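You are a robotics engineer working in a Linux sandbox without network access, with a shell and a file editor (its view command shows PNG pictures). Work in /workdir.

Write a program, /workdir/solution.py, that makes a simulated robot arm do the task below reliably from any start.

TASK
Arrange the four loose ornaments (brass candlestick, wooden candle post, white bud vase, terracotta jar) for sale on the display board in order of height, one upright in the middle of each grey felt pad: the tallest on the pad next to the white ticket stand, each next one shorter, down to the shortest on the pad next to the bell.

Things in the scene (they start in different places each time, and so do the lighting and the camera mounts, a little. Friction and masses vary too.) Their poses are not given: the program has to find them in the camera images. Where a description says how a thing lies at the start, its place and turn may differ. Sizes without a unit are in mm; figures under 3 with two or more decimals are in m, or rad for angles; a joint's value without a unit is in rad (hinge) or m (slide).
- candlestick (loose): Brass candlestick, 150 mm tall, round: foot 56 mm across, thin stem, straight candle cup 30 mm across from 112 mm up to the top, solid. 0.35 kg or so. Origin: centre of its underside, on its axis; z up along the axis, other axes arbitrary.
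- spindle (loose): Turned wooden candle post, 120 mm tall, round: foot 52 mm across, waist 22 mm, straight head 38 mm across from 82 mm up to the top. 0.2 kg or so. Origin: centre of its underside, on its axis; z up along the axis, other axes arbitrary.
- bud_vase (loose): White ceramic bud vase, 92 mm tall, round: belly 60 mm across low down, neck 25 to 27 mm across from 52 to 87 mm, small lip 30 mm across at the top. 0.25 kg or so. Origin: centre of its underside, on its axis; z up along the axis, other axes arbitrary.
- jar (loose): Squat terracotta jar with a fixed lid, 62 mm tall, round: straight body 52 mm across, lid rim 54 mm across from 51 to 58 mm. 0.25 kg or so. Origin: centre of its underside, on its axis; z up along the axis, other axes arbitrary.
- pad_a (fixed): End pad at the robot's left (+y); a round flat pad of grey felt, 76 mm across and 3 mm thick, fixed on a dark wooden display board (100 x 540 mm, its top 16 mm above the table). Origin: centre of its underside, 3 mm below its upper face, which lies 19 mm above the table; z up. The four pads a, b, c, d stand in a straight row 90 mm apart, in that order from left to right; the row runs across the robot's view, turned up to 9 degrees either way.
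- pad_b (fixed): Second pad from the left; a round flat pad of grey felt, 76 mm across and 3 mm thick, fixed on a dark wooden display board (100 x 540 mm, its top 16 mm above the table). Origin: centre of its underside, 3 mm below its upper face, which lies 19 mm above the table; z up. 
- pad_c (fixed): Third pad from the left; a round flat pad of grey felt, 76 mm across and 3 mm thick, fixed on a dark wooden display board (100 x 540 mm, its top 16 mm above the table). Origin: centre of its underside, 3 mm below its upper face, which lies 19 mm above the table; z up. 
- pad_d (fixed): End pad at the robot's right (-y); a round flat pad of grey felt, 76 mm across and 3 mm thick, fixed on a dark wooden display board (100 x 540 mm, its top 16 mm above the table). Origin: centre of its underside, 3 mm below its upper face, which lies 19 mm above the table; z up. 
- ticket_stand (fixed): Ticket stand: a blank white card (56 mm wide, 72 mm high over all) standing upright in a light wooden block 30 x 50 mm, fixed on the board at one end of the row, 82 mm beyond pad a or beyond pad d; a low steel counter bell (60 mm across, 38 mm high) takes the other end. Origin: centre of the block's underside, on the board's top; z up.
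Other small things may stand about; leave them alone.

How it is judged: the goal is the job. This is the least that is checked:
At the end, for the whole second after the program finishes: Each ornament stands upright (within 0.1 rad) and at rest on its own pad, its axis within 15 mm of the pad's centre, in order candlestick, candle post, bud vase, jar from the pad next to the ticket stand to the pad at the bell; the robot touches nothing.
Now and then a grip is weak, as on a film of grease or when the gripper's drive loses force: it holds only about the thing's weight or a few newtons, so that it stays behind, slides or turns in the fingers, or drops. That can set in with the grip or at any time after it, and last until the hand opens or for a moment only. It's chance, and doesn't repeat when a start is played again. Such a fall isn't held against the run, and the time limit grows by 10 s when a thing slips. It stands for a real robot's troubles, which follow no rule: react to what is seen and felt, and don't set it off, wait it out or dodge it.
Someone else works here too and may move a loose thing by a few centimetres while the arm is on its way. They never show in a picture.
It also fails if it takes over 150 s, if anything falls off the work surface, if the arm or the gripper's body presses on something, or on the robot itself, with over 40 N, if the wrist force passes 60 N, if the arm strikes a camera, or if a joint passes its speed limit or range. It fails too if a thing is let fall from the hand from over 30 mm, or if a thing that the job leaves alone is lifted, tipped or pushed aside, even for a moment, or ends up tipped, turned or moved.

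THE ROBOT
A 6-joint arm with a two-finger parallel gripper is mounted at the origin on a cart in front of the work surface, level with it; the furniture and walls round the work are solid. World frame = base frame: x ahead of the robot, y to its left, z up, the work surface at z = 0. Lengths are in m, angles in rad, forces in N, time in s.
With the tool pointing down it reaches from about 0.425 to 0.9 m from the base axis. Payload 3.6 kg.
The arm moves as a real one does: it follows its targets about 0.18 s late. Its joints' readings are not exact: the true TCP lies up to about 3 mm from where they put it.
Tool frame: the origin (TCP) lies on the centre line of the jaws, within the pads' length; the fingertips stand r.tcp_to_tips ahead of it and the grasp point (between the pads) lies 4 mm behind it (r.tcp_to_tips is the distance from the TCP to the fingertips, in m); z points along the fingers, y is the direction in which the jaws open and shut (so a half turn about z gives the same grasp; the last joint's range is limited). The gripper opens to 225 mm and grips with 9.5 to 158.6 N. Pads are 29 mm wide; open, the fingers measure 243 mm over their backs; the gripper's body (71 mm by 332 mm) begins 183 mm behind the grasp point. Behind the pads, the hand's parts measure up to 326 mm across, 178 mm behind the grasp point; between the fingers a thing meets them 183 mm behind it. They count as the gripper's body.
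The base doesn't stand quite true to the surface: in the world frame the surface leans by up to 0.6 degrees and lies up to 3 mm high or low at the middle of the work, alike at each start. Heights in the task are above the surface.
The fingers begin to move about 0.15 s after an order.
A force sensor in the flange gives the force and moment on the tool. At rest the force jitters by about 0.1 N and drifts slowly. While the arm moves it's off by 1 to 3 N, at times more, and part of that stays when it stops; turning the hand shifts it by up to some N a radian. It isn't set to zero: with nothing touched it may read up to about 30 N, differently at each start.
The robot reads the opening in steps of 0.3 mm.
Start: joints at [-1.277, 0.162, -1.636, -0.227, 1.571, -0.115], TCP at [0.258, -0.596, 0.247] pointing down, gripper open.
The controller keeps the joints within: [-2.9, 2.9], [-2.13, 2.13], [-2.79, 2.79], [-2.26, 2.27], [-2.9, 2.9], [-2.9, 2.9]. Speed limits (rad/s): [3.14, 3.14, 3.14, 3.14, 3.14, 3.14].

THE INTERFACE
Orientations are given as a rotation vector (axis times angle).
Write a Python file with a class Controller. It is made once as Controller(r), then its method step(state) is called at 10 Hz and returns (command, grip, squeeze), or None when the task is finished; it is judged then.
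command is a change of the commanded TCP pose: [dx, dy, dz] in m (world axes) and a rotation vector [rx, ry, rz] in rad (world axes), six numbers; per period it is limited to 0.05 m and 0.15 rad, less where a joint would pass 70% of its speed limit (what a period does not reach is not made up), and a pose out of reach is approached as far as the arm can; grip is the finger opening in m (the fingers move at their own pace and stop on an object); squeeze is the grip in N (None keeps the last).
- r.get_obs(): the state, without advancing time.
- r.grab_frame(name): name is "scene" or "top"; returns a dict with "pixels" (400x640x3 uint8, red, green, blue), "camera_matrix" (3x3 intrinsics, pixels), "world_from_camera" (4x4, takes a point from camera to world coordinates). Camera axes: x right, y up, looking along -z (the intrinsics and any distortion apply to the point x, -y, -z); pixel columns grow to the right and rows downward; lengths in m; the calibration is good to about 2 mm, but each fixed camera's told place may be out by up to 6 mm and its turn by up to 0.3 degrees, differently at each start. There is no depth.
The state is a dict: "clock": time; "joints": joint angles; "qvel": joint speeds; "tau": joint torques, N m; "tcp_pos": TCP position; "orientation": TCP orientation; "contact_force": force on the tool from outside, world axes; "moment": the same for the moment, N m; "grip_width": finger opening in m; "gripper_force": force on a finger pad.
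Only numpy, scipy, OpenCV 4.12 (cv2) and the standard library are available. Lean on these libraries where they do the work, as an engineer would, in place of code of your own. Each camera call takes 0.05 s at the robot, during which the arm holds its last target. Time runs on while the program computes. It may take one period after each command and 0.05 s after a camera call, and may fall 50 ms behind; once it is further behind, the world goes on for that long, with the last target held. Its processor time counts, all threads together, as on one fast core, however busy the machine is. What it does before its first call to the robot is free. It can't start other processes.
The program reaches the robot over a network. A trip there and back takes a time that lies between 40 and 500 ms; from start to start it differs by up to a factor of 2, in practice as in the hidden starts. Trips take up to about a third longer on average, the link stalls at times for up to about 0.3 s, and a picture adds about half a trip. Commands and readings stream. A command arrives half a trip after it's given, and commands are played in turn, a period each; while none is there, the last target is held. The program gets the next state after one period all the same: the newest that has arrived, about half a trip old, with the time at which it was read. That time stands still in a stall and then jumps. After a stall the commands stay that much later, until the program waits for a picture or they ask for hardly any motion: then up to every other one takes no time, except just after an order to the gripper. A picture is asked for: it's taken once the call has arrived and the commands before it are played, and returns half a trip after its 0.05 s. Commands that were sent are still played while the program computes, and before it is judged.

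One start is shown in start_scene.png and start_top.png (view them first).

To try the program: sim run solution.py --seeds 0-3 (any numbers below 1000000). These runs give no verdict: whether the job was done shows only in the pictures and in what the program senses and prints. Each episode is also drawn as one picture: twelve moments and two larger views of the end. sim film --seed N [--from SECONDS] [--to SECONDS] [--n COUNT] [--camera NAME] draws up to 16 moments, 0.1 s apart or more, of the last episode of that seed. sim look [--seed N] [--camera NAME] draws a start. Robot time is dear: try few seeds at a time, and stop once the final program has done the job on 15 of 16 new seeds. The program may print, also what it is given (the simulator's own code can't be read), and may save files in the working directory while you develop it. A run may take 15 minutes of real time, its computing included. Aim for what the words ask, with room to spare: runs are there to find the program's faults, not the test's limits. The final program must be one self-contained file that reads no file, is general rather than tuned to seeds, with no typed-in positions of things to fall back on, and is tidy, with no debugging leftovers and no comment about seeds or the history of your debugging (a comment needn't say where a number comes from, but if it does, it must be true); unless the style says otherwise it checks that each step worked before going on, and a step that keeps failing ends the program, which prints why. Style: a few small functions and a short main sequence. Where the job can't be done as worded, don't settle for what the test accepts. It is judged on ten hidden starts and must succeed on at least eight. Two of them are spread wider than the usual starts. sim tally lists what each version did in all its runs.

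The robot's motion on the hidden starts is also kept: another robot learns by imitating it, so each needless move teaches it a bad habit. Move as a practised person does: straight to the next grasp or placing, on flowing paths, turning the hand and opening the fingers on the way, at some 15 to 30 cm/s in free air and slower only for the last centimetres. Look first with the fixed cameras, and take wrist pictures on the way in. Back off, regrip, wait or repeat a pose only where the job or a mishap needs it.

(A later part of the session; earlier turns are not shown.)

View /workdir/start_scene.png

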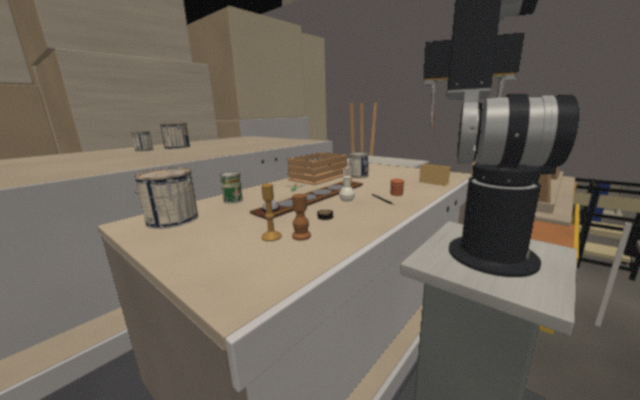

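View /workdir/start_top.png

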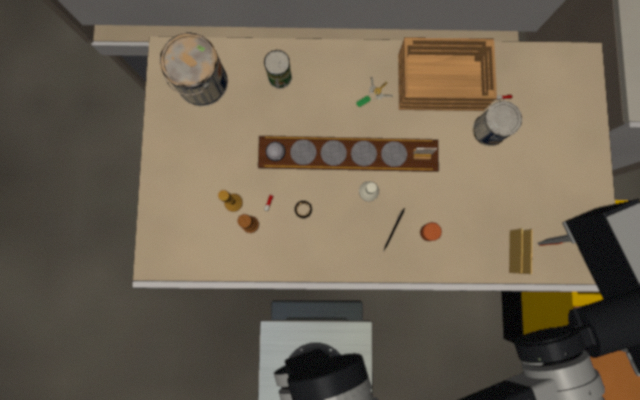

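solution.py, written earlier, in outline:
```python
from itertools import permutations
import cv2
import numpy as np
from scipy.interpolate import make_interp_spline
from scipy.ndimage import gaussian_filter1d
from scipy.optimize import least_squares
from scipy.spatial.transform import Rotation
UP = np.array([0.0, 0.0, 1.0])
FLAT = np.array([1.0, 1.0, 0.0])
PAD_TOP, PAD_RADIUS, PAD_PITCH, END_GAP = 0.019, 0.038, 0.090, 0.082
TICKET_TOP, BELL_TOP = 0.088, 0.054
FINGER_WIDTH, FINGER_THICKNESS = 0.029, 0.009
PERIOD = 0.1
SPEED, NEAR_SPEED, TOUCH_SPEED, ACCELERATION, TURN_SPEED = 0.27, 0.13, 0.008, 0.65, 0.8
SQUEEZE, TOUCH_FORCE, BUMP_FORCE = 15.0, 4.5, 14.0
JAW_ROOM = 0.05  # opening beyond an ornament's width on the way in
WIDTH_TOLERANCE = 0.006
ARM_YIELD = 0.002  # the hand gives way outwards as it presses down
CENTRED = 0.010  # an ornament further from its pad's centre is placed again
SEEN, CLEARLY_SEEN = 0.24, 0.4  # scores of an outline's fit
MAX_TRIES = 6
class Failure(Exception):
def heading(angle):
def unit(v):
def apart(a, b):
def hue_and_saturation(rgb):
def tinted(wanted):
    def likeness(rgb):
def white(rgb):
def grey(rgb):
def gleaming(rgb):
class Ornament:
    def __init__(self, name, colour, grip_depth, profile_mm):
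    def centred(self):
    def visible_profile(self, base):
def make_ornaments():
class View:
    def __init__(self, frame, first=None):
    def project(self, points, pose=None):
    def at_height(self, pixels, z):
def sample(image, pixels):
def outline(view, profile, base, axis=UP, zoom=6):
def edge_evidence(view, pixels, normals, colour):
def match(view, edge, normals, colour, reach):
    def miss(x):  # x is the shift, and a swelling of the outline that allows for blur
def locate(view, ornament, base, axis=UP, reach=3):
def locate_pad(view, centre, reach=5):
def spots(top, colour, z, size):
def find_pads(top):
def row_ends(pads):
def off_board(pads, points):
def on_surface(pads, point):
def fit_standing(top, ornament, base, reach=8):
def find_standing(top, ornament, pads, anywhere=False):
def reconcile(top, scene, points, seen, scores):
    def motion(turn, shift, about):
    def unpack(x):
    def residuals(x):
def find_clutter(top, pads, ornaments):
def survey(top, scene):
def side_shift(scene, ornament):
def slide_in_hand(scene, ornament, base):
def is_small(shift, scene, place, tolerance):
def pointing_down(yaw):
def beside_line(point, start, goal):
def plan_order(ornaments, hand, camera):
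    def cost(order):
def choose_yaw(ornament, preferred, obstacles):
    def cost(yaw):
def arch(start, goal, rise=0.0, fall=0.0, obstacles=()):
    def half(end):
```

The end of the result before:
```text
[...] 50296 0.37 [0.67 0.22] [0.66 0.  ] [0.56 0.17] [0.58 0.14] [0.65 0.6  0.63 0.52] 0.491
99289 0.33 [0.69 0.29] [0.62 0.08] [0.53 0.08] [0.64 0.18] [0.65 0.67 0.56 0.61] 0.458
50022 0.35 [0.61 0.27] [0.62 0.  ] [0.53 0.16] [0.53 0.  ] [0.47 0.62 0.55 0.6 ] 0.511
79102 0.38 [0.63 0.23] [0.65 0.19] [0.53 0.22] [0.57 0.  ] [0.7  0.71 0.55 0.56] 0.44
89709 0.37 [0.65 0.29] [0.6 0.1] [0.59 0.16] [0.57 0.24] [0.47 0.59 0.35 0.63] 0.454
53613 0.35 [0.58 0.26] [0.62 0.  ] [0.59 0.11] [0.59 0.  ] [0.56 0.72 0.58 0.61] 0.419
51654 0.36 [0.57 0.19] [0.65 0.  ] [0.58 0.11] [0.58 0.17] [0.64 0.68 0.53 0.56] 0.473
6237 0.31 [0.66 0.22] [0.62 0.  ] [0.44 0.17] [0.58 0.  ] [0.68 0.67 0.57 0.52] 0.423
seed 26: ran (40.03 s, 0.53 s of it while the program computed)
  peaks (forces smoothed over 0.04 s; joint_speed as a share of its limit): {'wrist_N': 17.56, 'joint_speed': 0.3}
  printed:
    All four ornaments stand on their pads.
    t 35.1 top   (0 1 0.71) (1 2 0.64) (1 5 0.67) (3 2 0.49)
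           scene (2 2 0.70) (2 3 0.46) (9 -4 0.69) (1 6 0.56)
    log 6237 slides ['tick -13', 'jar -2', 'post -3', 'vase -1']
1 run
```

```bash
cd /workdir; cat solution.py dbg0.py dbg.py slide.py > dev_slide.py; sim run dev_slide.py --seeds 10-11 | grep -v drawn;  sim run dev.py --seeds 21,24,25,27-31 | grep -v -e drawn -e '  scene'
```

```text
seed 10: ran (33.82 s, 0.5 s of it while the program computed)
  peaks (forces smoothed over 0.04 s; joint_speed as a share of its limit): {'wrist_N': 17.58, 'joint_speed': 0.29}
  printed:
    All four ornaments stand on their pads.
    t 29.3 top   (-1 1 0.74) (-1 0 0.65) (-0 1 0.59) (2 2 0.43)
           scene (2 -3 0.53) (2 -1 0.50) (4 -3 0.45) (-0 4 0.69)
    log 65024 slides ['post 23', 'jar 22', 'vase 15', 'tick 14']
seed 11: ran (37.52 s, 0.57 s of it while the program computed)
  peaks (forces smoothed over 0.04 s; joint_speed as a share of its limit): {'wrist_N': 16.26, 'joint_speed': 0.27}
  printed:
    All four ornaments stand on their pads.
    t 31.9 top   (-3 0 0.68) (-2 -1 0.61) (-0 -0 0.47) (-2 1 0.46)
           scene (-2 0 0.51) (-3 1 0.71) (2 -3 0.60) (-6 2 0.65)
    log 65671 slides ['tick 25', 'jar 24', 'post 24', 'vase 20']
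2 run
seed 21: ran (36.32 s, 0.54 s of it while the program computed)
  peaks (forces smoothed over 0.04 s; joint_speed as a share of its limit): {'wrist_N': 18.2, 'joint_speed': 0.24}
  printed:
    All four ornaments stand on their pads.
    t 31.4 top   (1 2 0.72) (2 1 0.63) (2 4 0.57) (-0 1 0.47)
    log 67381 slides ['tick -4', 'post -3', 'vase -5', 'jar -3']
seed 24: ran (43.89 s, 0.56 s of it while the program computed)
  peaks (forces smoothed over 0.04 s; joint_speed as a share of its limit): {'wrist_N': 20.0, 'joint_speed': 0.28}; upsets: ['candlestick was moved 35 mm at 2.2 s']
  printed:
    25.5 track candlestick True [-31. -16.   0.]
    The candlestick slipped.
    The candlestick slipped.
    All four ornaments stand on their pads.
    t 39.4 top   (-2 6 0.53) (2 2 0.48) (3 6 0.53) (3 4 0.46)
    log 71932 slides ['vase -5', 'jar -3', 'post -6', 'tick -7']
seed 25: ran (37.33 s, 0.57 s of it while the program computed)
  peaks (forces smoothed over 0.04 s; joint_speed as a share of its limit): {'wrist_N': 15.43, 'joint_speed': 0.24}
  printed:
    All four ornaments stand on their pads.
    t 32.7 top   (-4 -1 0.70) (-4 -1 0.60) (-3 -3 0.43) (-4 -3 0.47)
    log 75615 slides ['tick -3', 'jar 6', 'vase -7', 'post 1']
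seed 27: ran (38.28 s, 0.56 s of it while the program computed)
  peaks (forces smoothed over 0.04 s; joint_speed as a share of its limit): {'wrist_N': 18.84, 'joint_speed': 0.25}; upsets: ['candlestick was moved 32 mm at 2.2 s']
  printed:
    3.3 track candlestick True [-27.  19.   0.]
    All four ornaments stand on their pads.
    t 32.7 top   (3 1 0.69) (5 2 0.65) (4 5 0.55) (4 6 0.45)
    log 92302 slides ['tick -2', 'post -4', 'vase -3', 'jar -5']
seed 28: ran (35.97 s, 0.54 s of it while the program computed)
  peaks (forces smoothed over 0.04 s; joint_speed as a share of its limit): {'wrist_N': 22.37, 'joint_speed': 0.26}
  printed:
    All four ornaments stand on their pads.
    t 31.4 top   (2 1 0.60) (0 5 0.64) (5 6 0.55) (3 6 0.54)
    log 54747 slides ['post 1', 'vase -2', 'jar -5', 'tick -13']
seed 29: ran (44.08 s, 0.55 s of it while the program computed)
  peaks (forces smoothed over 0.04 s; joint_speed as a share of its limit): {'wrist_N': 17.86, 'joint_speed': 0.26}
  printed:
    The candle post slipped.
    The candlestick slipped.
    All four ornaments stand on their pads.
    t 38.6 top   (-3 3 0.72) (-5 6 0.63) (-1 2 0.55) (0 1 0.43)
    log 46800 slides ['post -4', 'tick -7', 'jar -4', 'vase -1']
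seed 30: ran (35.03 s, 0.48 s of it while the program computed)
  peaks (forces smoothed over 0.04 s; joint_speed as a share of its limit): {'wrist_N': 18.85, 'joint_speed': 0.27}
  printed:
    All four ornaments stand on their pads.
    t 29.6 top   (-2 0 0.68) (-2 -0 0.63) (1 -0 0.53) (-2 0 0.34)
    log 55852 slides ['post -4', 'tick -2', 'jar -0', 'vase -8']
seed 31: ran (38.66 s, 0.56 s of it while the program computed)
  peaks (forces smoothed over 0.04 s; joint_speed as a share of its limit): {'wrist_N': 29.75, 'joint_speed': 0.25}; upsets: ['candlestick was moved 18 mm at 8.6 s']
  printed:
    The candle post slipped.
    12.6 track candlestick True [ 6. 14.  0.]
    All four ornaments stand on their pads.
    t 33.3 top   (-4 6 0.70) (1 4 0.59) (4 3 0.52) (5 4 0.52)
    log 95116 slides ['post 3', 'tick -3', 'vase -4', 'jar -2']
8 run
```

```bash
cd /workdir; cat > ev.py <<'E'
import pickle,sys,numpy as np
np.set_printoptions(suppress=True,linewidth=200,precision=0)
for k in sys.argv[1:]:
    log,fr=pickle.load(open('logs/%s.pkl'%k,'rb'))
    F=np.array([l[0]['contact_force'] for l in log]);F=np.linalg.norm(F-np.median(F,0),axis=1);j=F.argmax()
    print(k,'peak',log[j][3],F[j-5:j+2],np.array([l[0]['clock']*100 for l in log[j-5:j+2]]))
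    for i in range(1,len(log)):
        if 'recover' in log[i][3] and 'recover' not in log[i-1][3]:
            g=log[i-6:i+2];print('  ',log[i][3],'%.1f'%log[i][0]['clock'],'w',np.array([l[0]['grip_width']*1e3 for l in g]),'f',np.array([l[0]['gripper_force'] for l in g]),'z',np.array([l[0]['tcp_pos'][2]*1e3 for l in g]))
E
python3 ev.py 71932 46800 95116 94347
cat > drop.py <<'E'
    def carry(s,o):
        a=s.position; go=not hasattr(o,'dropped'); o.dropped=1; n=0; frac=np.random.RandomState(int(a[0]*1e5)).uniform(.1,.9)
        g=super().carry(o)
        while True:
            try: c=next(g)
            except StopIteration as e: return e.value
            if go and n<2 and apart(s.position,a)>frac*apart(a,o.pad):
                n+=1; c=(c[0],o.grip_width+.006,c[2])
                if n==1: print('TEST drop',o.name,round(frac,2))
            yield c
E
cat solution.py dbg0.py dbg.py drop.py > dev_drop.py; sim run dev_drop.py --seeds 12-15
```

```text
71932 peak run/transfer/set_down/release/wait [ 2.  4. 13. 18. 20. 20.  1.] [2280. 2290. 2300. 2310. 2320. 2330. 2340.]
   run/transfer/carry/recover/release/wait 27.9 w [30. 29. 29. 29. 29. 29. 15.  2.] f [15. 15. 15. 15. 15. 15.  0.  0.] z [114. 114. 113. 116. 127. 144. 166. 190.]
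   run/transfer/carry/recover/release/wait 31.7 w [29. 29. 29. 29. 29. 29. 15.  2.] f [15. 15. 15. 15. 15. 15.  0.  0.] z [114. 114. 113. 116. 127. 144. 166. 190.]
46800 peak run/transfer/set_down/release/wait [ 4.  4.  6. 11. 16. 18. 18.] [2973. 2983. 2993. 3002. 3012. 3023. 3033.]
   run/transfer/carry/recover/release/wait 4.6 w [37. 37. 37. 37. 37. 37. 18.  2.] f [15. 15. 15. 15. 15. 15.  0.  0.] z [ 87.  87.  86.  89. 100. 116. 139. 164.]
   run/transfer/carry/recover/release/wait 16.7 w [29. 29. 29. 29. 30. 29. 14.  2.] f [15. 15. 15. 15. 15. 15.  0.  0.] z [114. 114. 114. 114. 126. 144. 167. 192.]
95116 peak run/transfer/set_down/release/wait [ 3.  3. 18. 28. 28. 30.  3.] [1038. 1048. 1058. 1068. 1078. 1088. 1098.]
   run/transfer/carry/recover/release/wait 4.7 w [37. 37. 37. 37. 37. 37. 15.  2.] f [15. 12. 12. 12. 12. 12.  0.  0.] z [ 87.  87.  86.  91. 103. 121. 135. 145.]
94347 peak run/transfer/place/release/wait [ 5.  6. 19. 24. 23. 27.  3.] [1410. 1420. 1430. 1440. 1450. 1460. 1470.]
seed 12: ran (33.15 s, 0.9 s of it while the program computed)
  peaks (forces smoothed over 0.04 s; joint_speed as a share of its limit): {'wrist_N': 7.96, 'joint_speed': 0.27}
  printed:
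    TEST drop candlestick 0.32
    The candlestick slipped.
    9.0 search candlestick [-272.   -3.    0.]
    11.8 track candlestick False [0. 0. 0.]
    No good grip on the candlestick.
    15.2 track candlestick False [0. 0. 0.]
    The candlestick is not seen where it was.
    18.2 search candlestick [-1. -1.  0.]
    20.7 track candlestick False [0. 0. 0.]
    No good grip on the candlestick.
    24.0 track candlestick False [0. 0. 0.]
    The candlestick is not seen where it was.
    27.1 search candlestick [1. 1. 0.]
    29.5 track candlestick False [0. 0. 0.]
    No good grip on the candlestick.
    Stopped: the candlestick is not on its pad after 6 tries
    log 23239 slides []
seed 13: ran (31.99 s, 0.9 s of it while the program computed)
  peaks (forces smoothed over 0.04 s; joint_speed as a share of its limit): {'wrist_N': 5.65, 'joint_speed': 0.37}; upsets: ['candlestick was moved 32 mm at 3.0 s']
  printed:
    TEST drop jar 0.58
    The jar slipped.
    9.9 search jar [-119.   17.  -19.]
    12.5 track jar False [0. 0. 0.]
    No good grip on the jar.
    15.2 track jar False [0. 0. 0.]
    The jar is not seen where it was.
    18.1 search jar [ 1. -2.  0.]
    20.7 track jar False [0. 0. 0.]
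    No good grip on the jar.
    23.4 track jar False [0. 0. 0.]
    The jar is not seen where it was.
    26.4 search jar [ 2. -0.  0.]
    29.0 track jar False [0. 0. 0.]
    No good grip on the jar.
    Stopped: the jar is not on its pad after 6 tries
    log 94347 slides []
seed 14: ran (31.86 s, 0.72 s of it while the program computed)
  peaks (forces smoothed over 0.04 s; joint_speed as a share of its limit): {'wrist_N': 5.71, 'joint_speed': 0.37}
  printed:
    TEST drop jar 0.37
    The jar slipped.
    9.0 search jar [-59.  28.   0.]
    11.8 track jar True [ 15. -29.   0.]
    No good grip on the jar.
    No good grip on the jar.
    19.9 track jar True [  3. -10.   0.]
    No good grip on the jar.
    23.2 track jar False [0. 0. 0.]
    The jar is not seen where it was.
    26.2 search jar [-108.   66.   -0.]
    28.7 track jar False [0. 0. 0.]
    No good grip on the jar.
    Stopped: the jar is not on its pad after 6 tries
    log 40676 slides []
seed 15: ran (35.23 s, 0.84 s of it while the program computed)
  peaks (forces smoothed over 0.04 s; joint_speed as a share of its limit): {'wrist_N': 7.0, 'joint_speed': 0.18}
  printed:
    TEST drop candlestick 0.75
    The candlestick slipped.
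    11.1 search candlestick [-197.   95.  -19.]
    14.0 track candlestick False [0. 0. 0.]
    No good grip on the candlestick.
    17.4 track candlestick False [0. 0. 0.]
    The candlestick is not seen where it was.
    20.3 search candlestick [-1. -1.  0.]
    22.8 track candlestick False [0. 0. 0.]
    No good grip on the candlestick.
    26.2 track candlestick False [0. 0. 0.]
    The candlestick is not seen where it was.
    29.1 search candlestick [1. 0. 0.]
    31.6 track candlestick False [0. 0. 0.]
    No good grip on the candlestick.
    Stopped: the candlestick is not on its pad after 6 tries
    log 99289 slides ['tick 45']
seed 12 drawn, picture: /workdir/pics/film_72_12.png
seed 13 drawn, picture: /workdir/pics/film_72_13.png
seed 14 drawn, picture: /workdir/pics/film_72_14.png
seed 15 drawn, picture: /workdir/pics/film_72_15.png
4 run
```

```bash
cd /workdir; mkdir -p lying; for k in 23239 94347 40676 99289; do cp logs/$k.pkl lying/; done; python3 - <<'E'
import pickle,numpy as np,cv2
R=[]
for k in '23239 94347 40676 99289'.split():
    log,fr=pickle.load(open('logs/%s.pkl'%k,'rb')); f=[x for x in fr if 'search' in x[3]][1]
    R.append(cv2.resize(f[1]['pixels'][70:300,160:480,::-1],None,fx=3,fy=3,interpolation=2))
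    i=[j for j,l in enumerate(log) if 'recover' in l[3]][0]; print(log[i-1][0]['tcp_pos'])
cv2.imwrite('z.png',np.vstack([np.hstack(R[:2]),np.hstack(R[2:])]))
E
```

View /workdir/z.png

```text
Traceback (most recent call last):
  File "<stdin>", line 4, in <module>
IndexError: list index out of range
```

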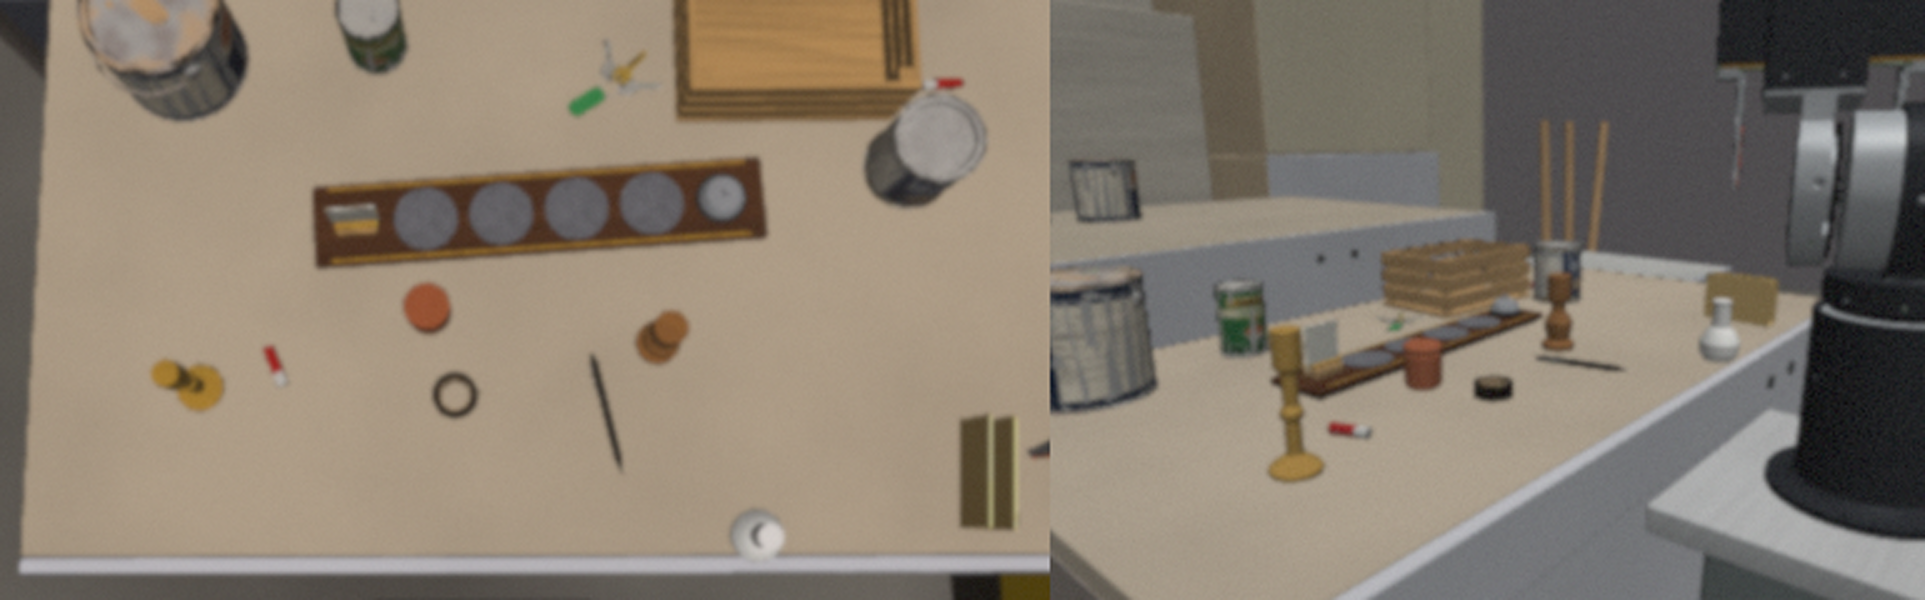

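```bash
cd /workdir; python3 - <<'E'
import pickle,numpy as np,cv2
R=[]
for k,t in zip('23239 94347 40676 99289'.split(),(9,9.9,9,11.1)):
    log,fr=pickle.load(open('logs/%s.pkl'%k,'rb')); f=min([x for x in fr if x[0]=='top'],key=lambda x:abs(x[2]['clock']-t))
    R.append(cv2.resize(f[1]['pixels'][70:300,160:480,::-1],None,fx=3,fy=3,interpolation=2))
cv2.imwrite('z.png',np.vstack([np.hstack(R[:2]),np.hstack(R[2:])]))
E
```

View /workdir/z.png

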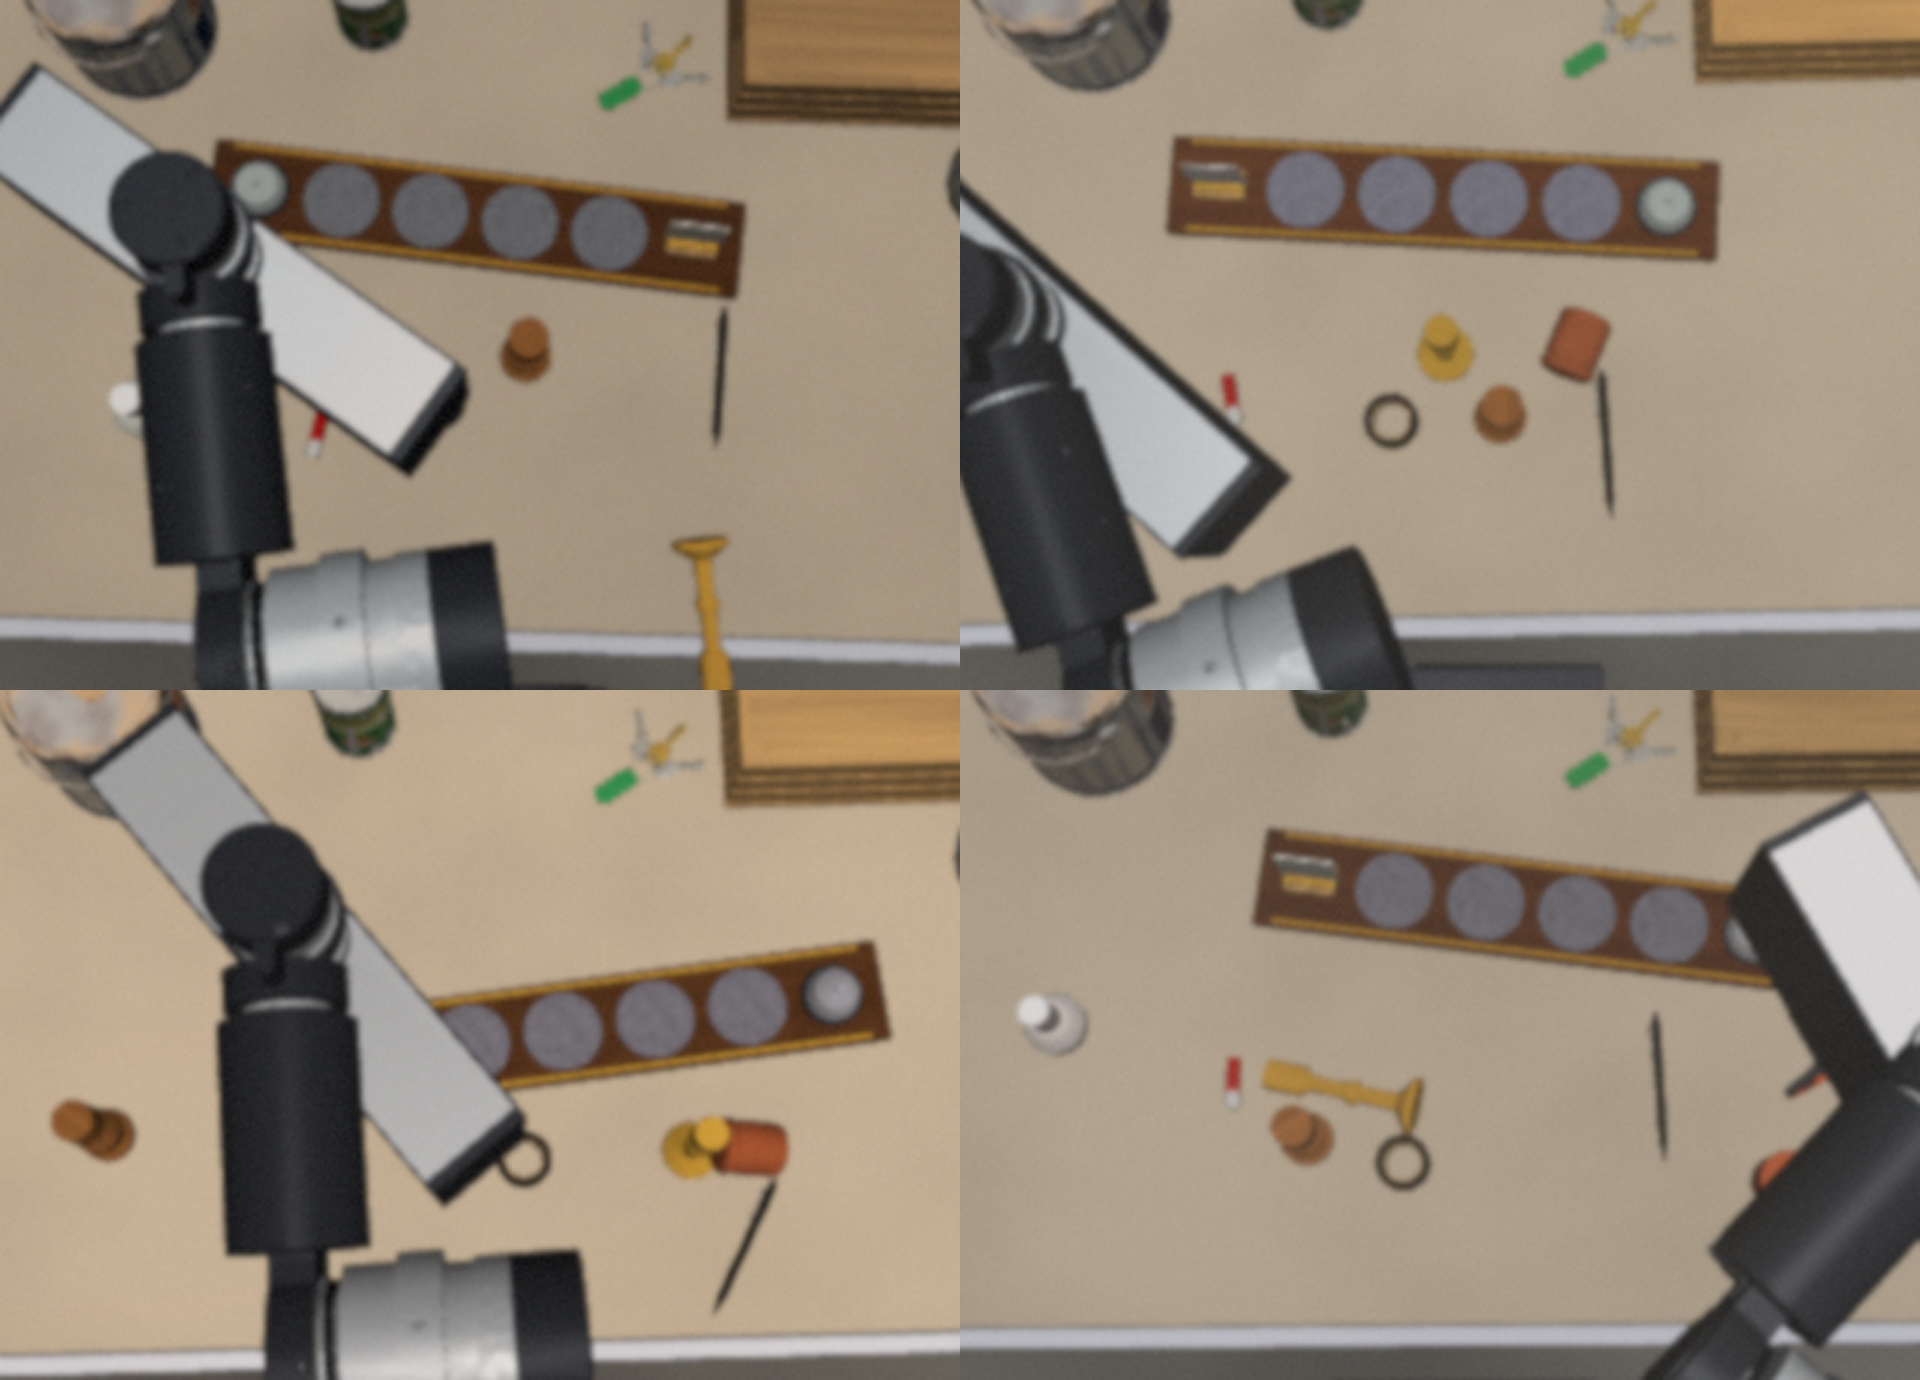

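```bash
cd /workdir; cat > t9.py <<'E'
import pickle
from solution import *
np.set_printoptions(suppress=True,linewidth=200,precision=3)
for k,t in {39852:12.6,24060:9.9,72063:8.0,66814:9.8,50296:2.3,50022:6.6,89709:2.5,53613:2.6,71932:2.2,92302:2.2,95116:8.6}.items():
    log,fr=pickle.load(open('logs/%s.pkl'%k,'rb'));top,sc=View(fr[0][1]),View(fr[1][1]);pads,O,_=survey(top,sc)
    l=min(log,key=lambda l:abs(l[0]['clock']-t));d=l[0]['tcp_pos']-O[0].base
    print(k,l[3],'xy %.3f z %.3f 3d %.3f'%(apart(d,0),d[2],np.linalg.norm(d)),'next pic +%.2f'%min(f[2]['clock']-t for f in fr if f[2]['clock']>t))
for k,t in zip('23239 94347 40676 99289'.split(),(9,9.9,9,11.1)):
    log,fr=pickle.load(open('lying/%s.pkl'%k,'rb'));top,sc=View(fr[0][1]),View(fr[1][1]);pads,O,_=survey(top,sc);o=O[0 if k in('23239','99289') else 3]
    T=View(min([x for x in fr if x[0]=='top'],key=lambda x:abs(x[2]['clock']-t))[1],top);S=View([x for x in fr if x[0]=='scene' and x[2]['clock']>t][0][1],sc)
    b=find_standing(T,o,pads,True);print(o.name,fit_standing(T,o,b)[1],locate(S,o,b)[1])
E
python3 t9.py
```

```text
39852 run/transfer/approach/travel xy 0.072 z 0.203 3d 0.216 next pic +0.41
24060 run/transfer/approach/travel xy 0.036 z 0.200 3d 0.203 next pic +0.31
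72063 run/transfer/approach/travel xy 0.290 z 0.106 3d 0.308 next pic +1.60
66814 run/transfer/grasp/move xy 0.113 z 0.166 3d 0.201 next pic +0.24
50296 run/transfer/approach/travel xy 0.235 z 0.166 3d 0.288 next pic +0.38
50022 run/transfer/place/move xy 0.209 z 0.121 3d 0.241 next pic +5.42
89709 run/transfer/approach/travel xy 0.224 z 0.166 3d 0.279 next pic +0.23
53613 run/transfer/approach/travel xy 0.151 z 0.242 3d 0.285 next pic +0.82
71932 run/transfer/approach/travel xy 0.208 z 0.210 3d 0.295 next pic +0.49
92302 run/transfer/approach/travel xy 0.176 z 0.248 3d 0.304 next pic +0.87
95116 run/transfer/carry/move xy 0.200 z 0.157 3d 0.254 next pic +1.28
candlestick 0.32988253868994416 0.18031874911797635
jar 0.3003076356662791 0.1211408651325235
jar 0.4615043113154487 0.36908229413331906
candlestick 0.34041454765559953 0.10591364243831511
```

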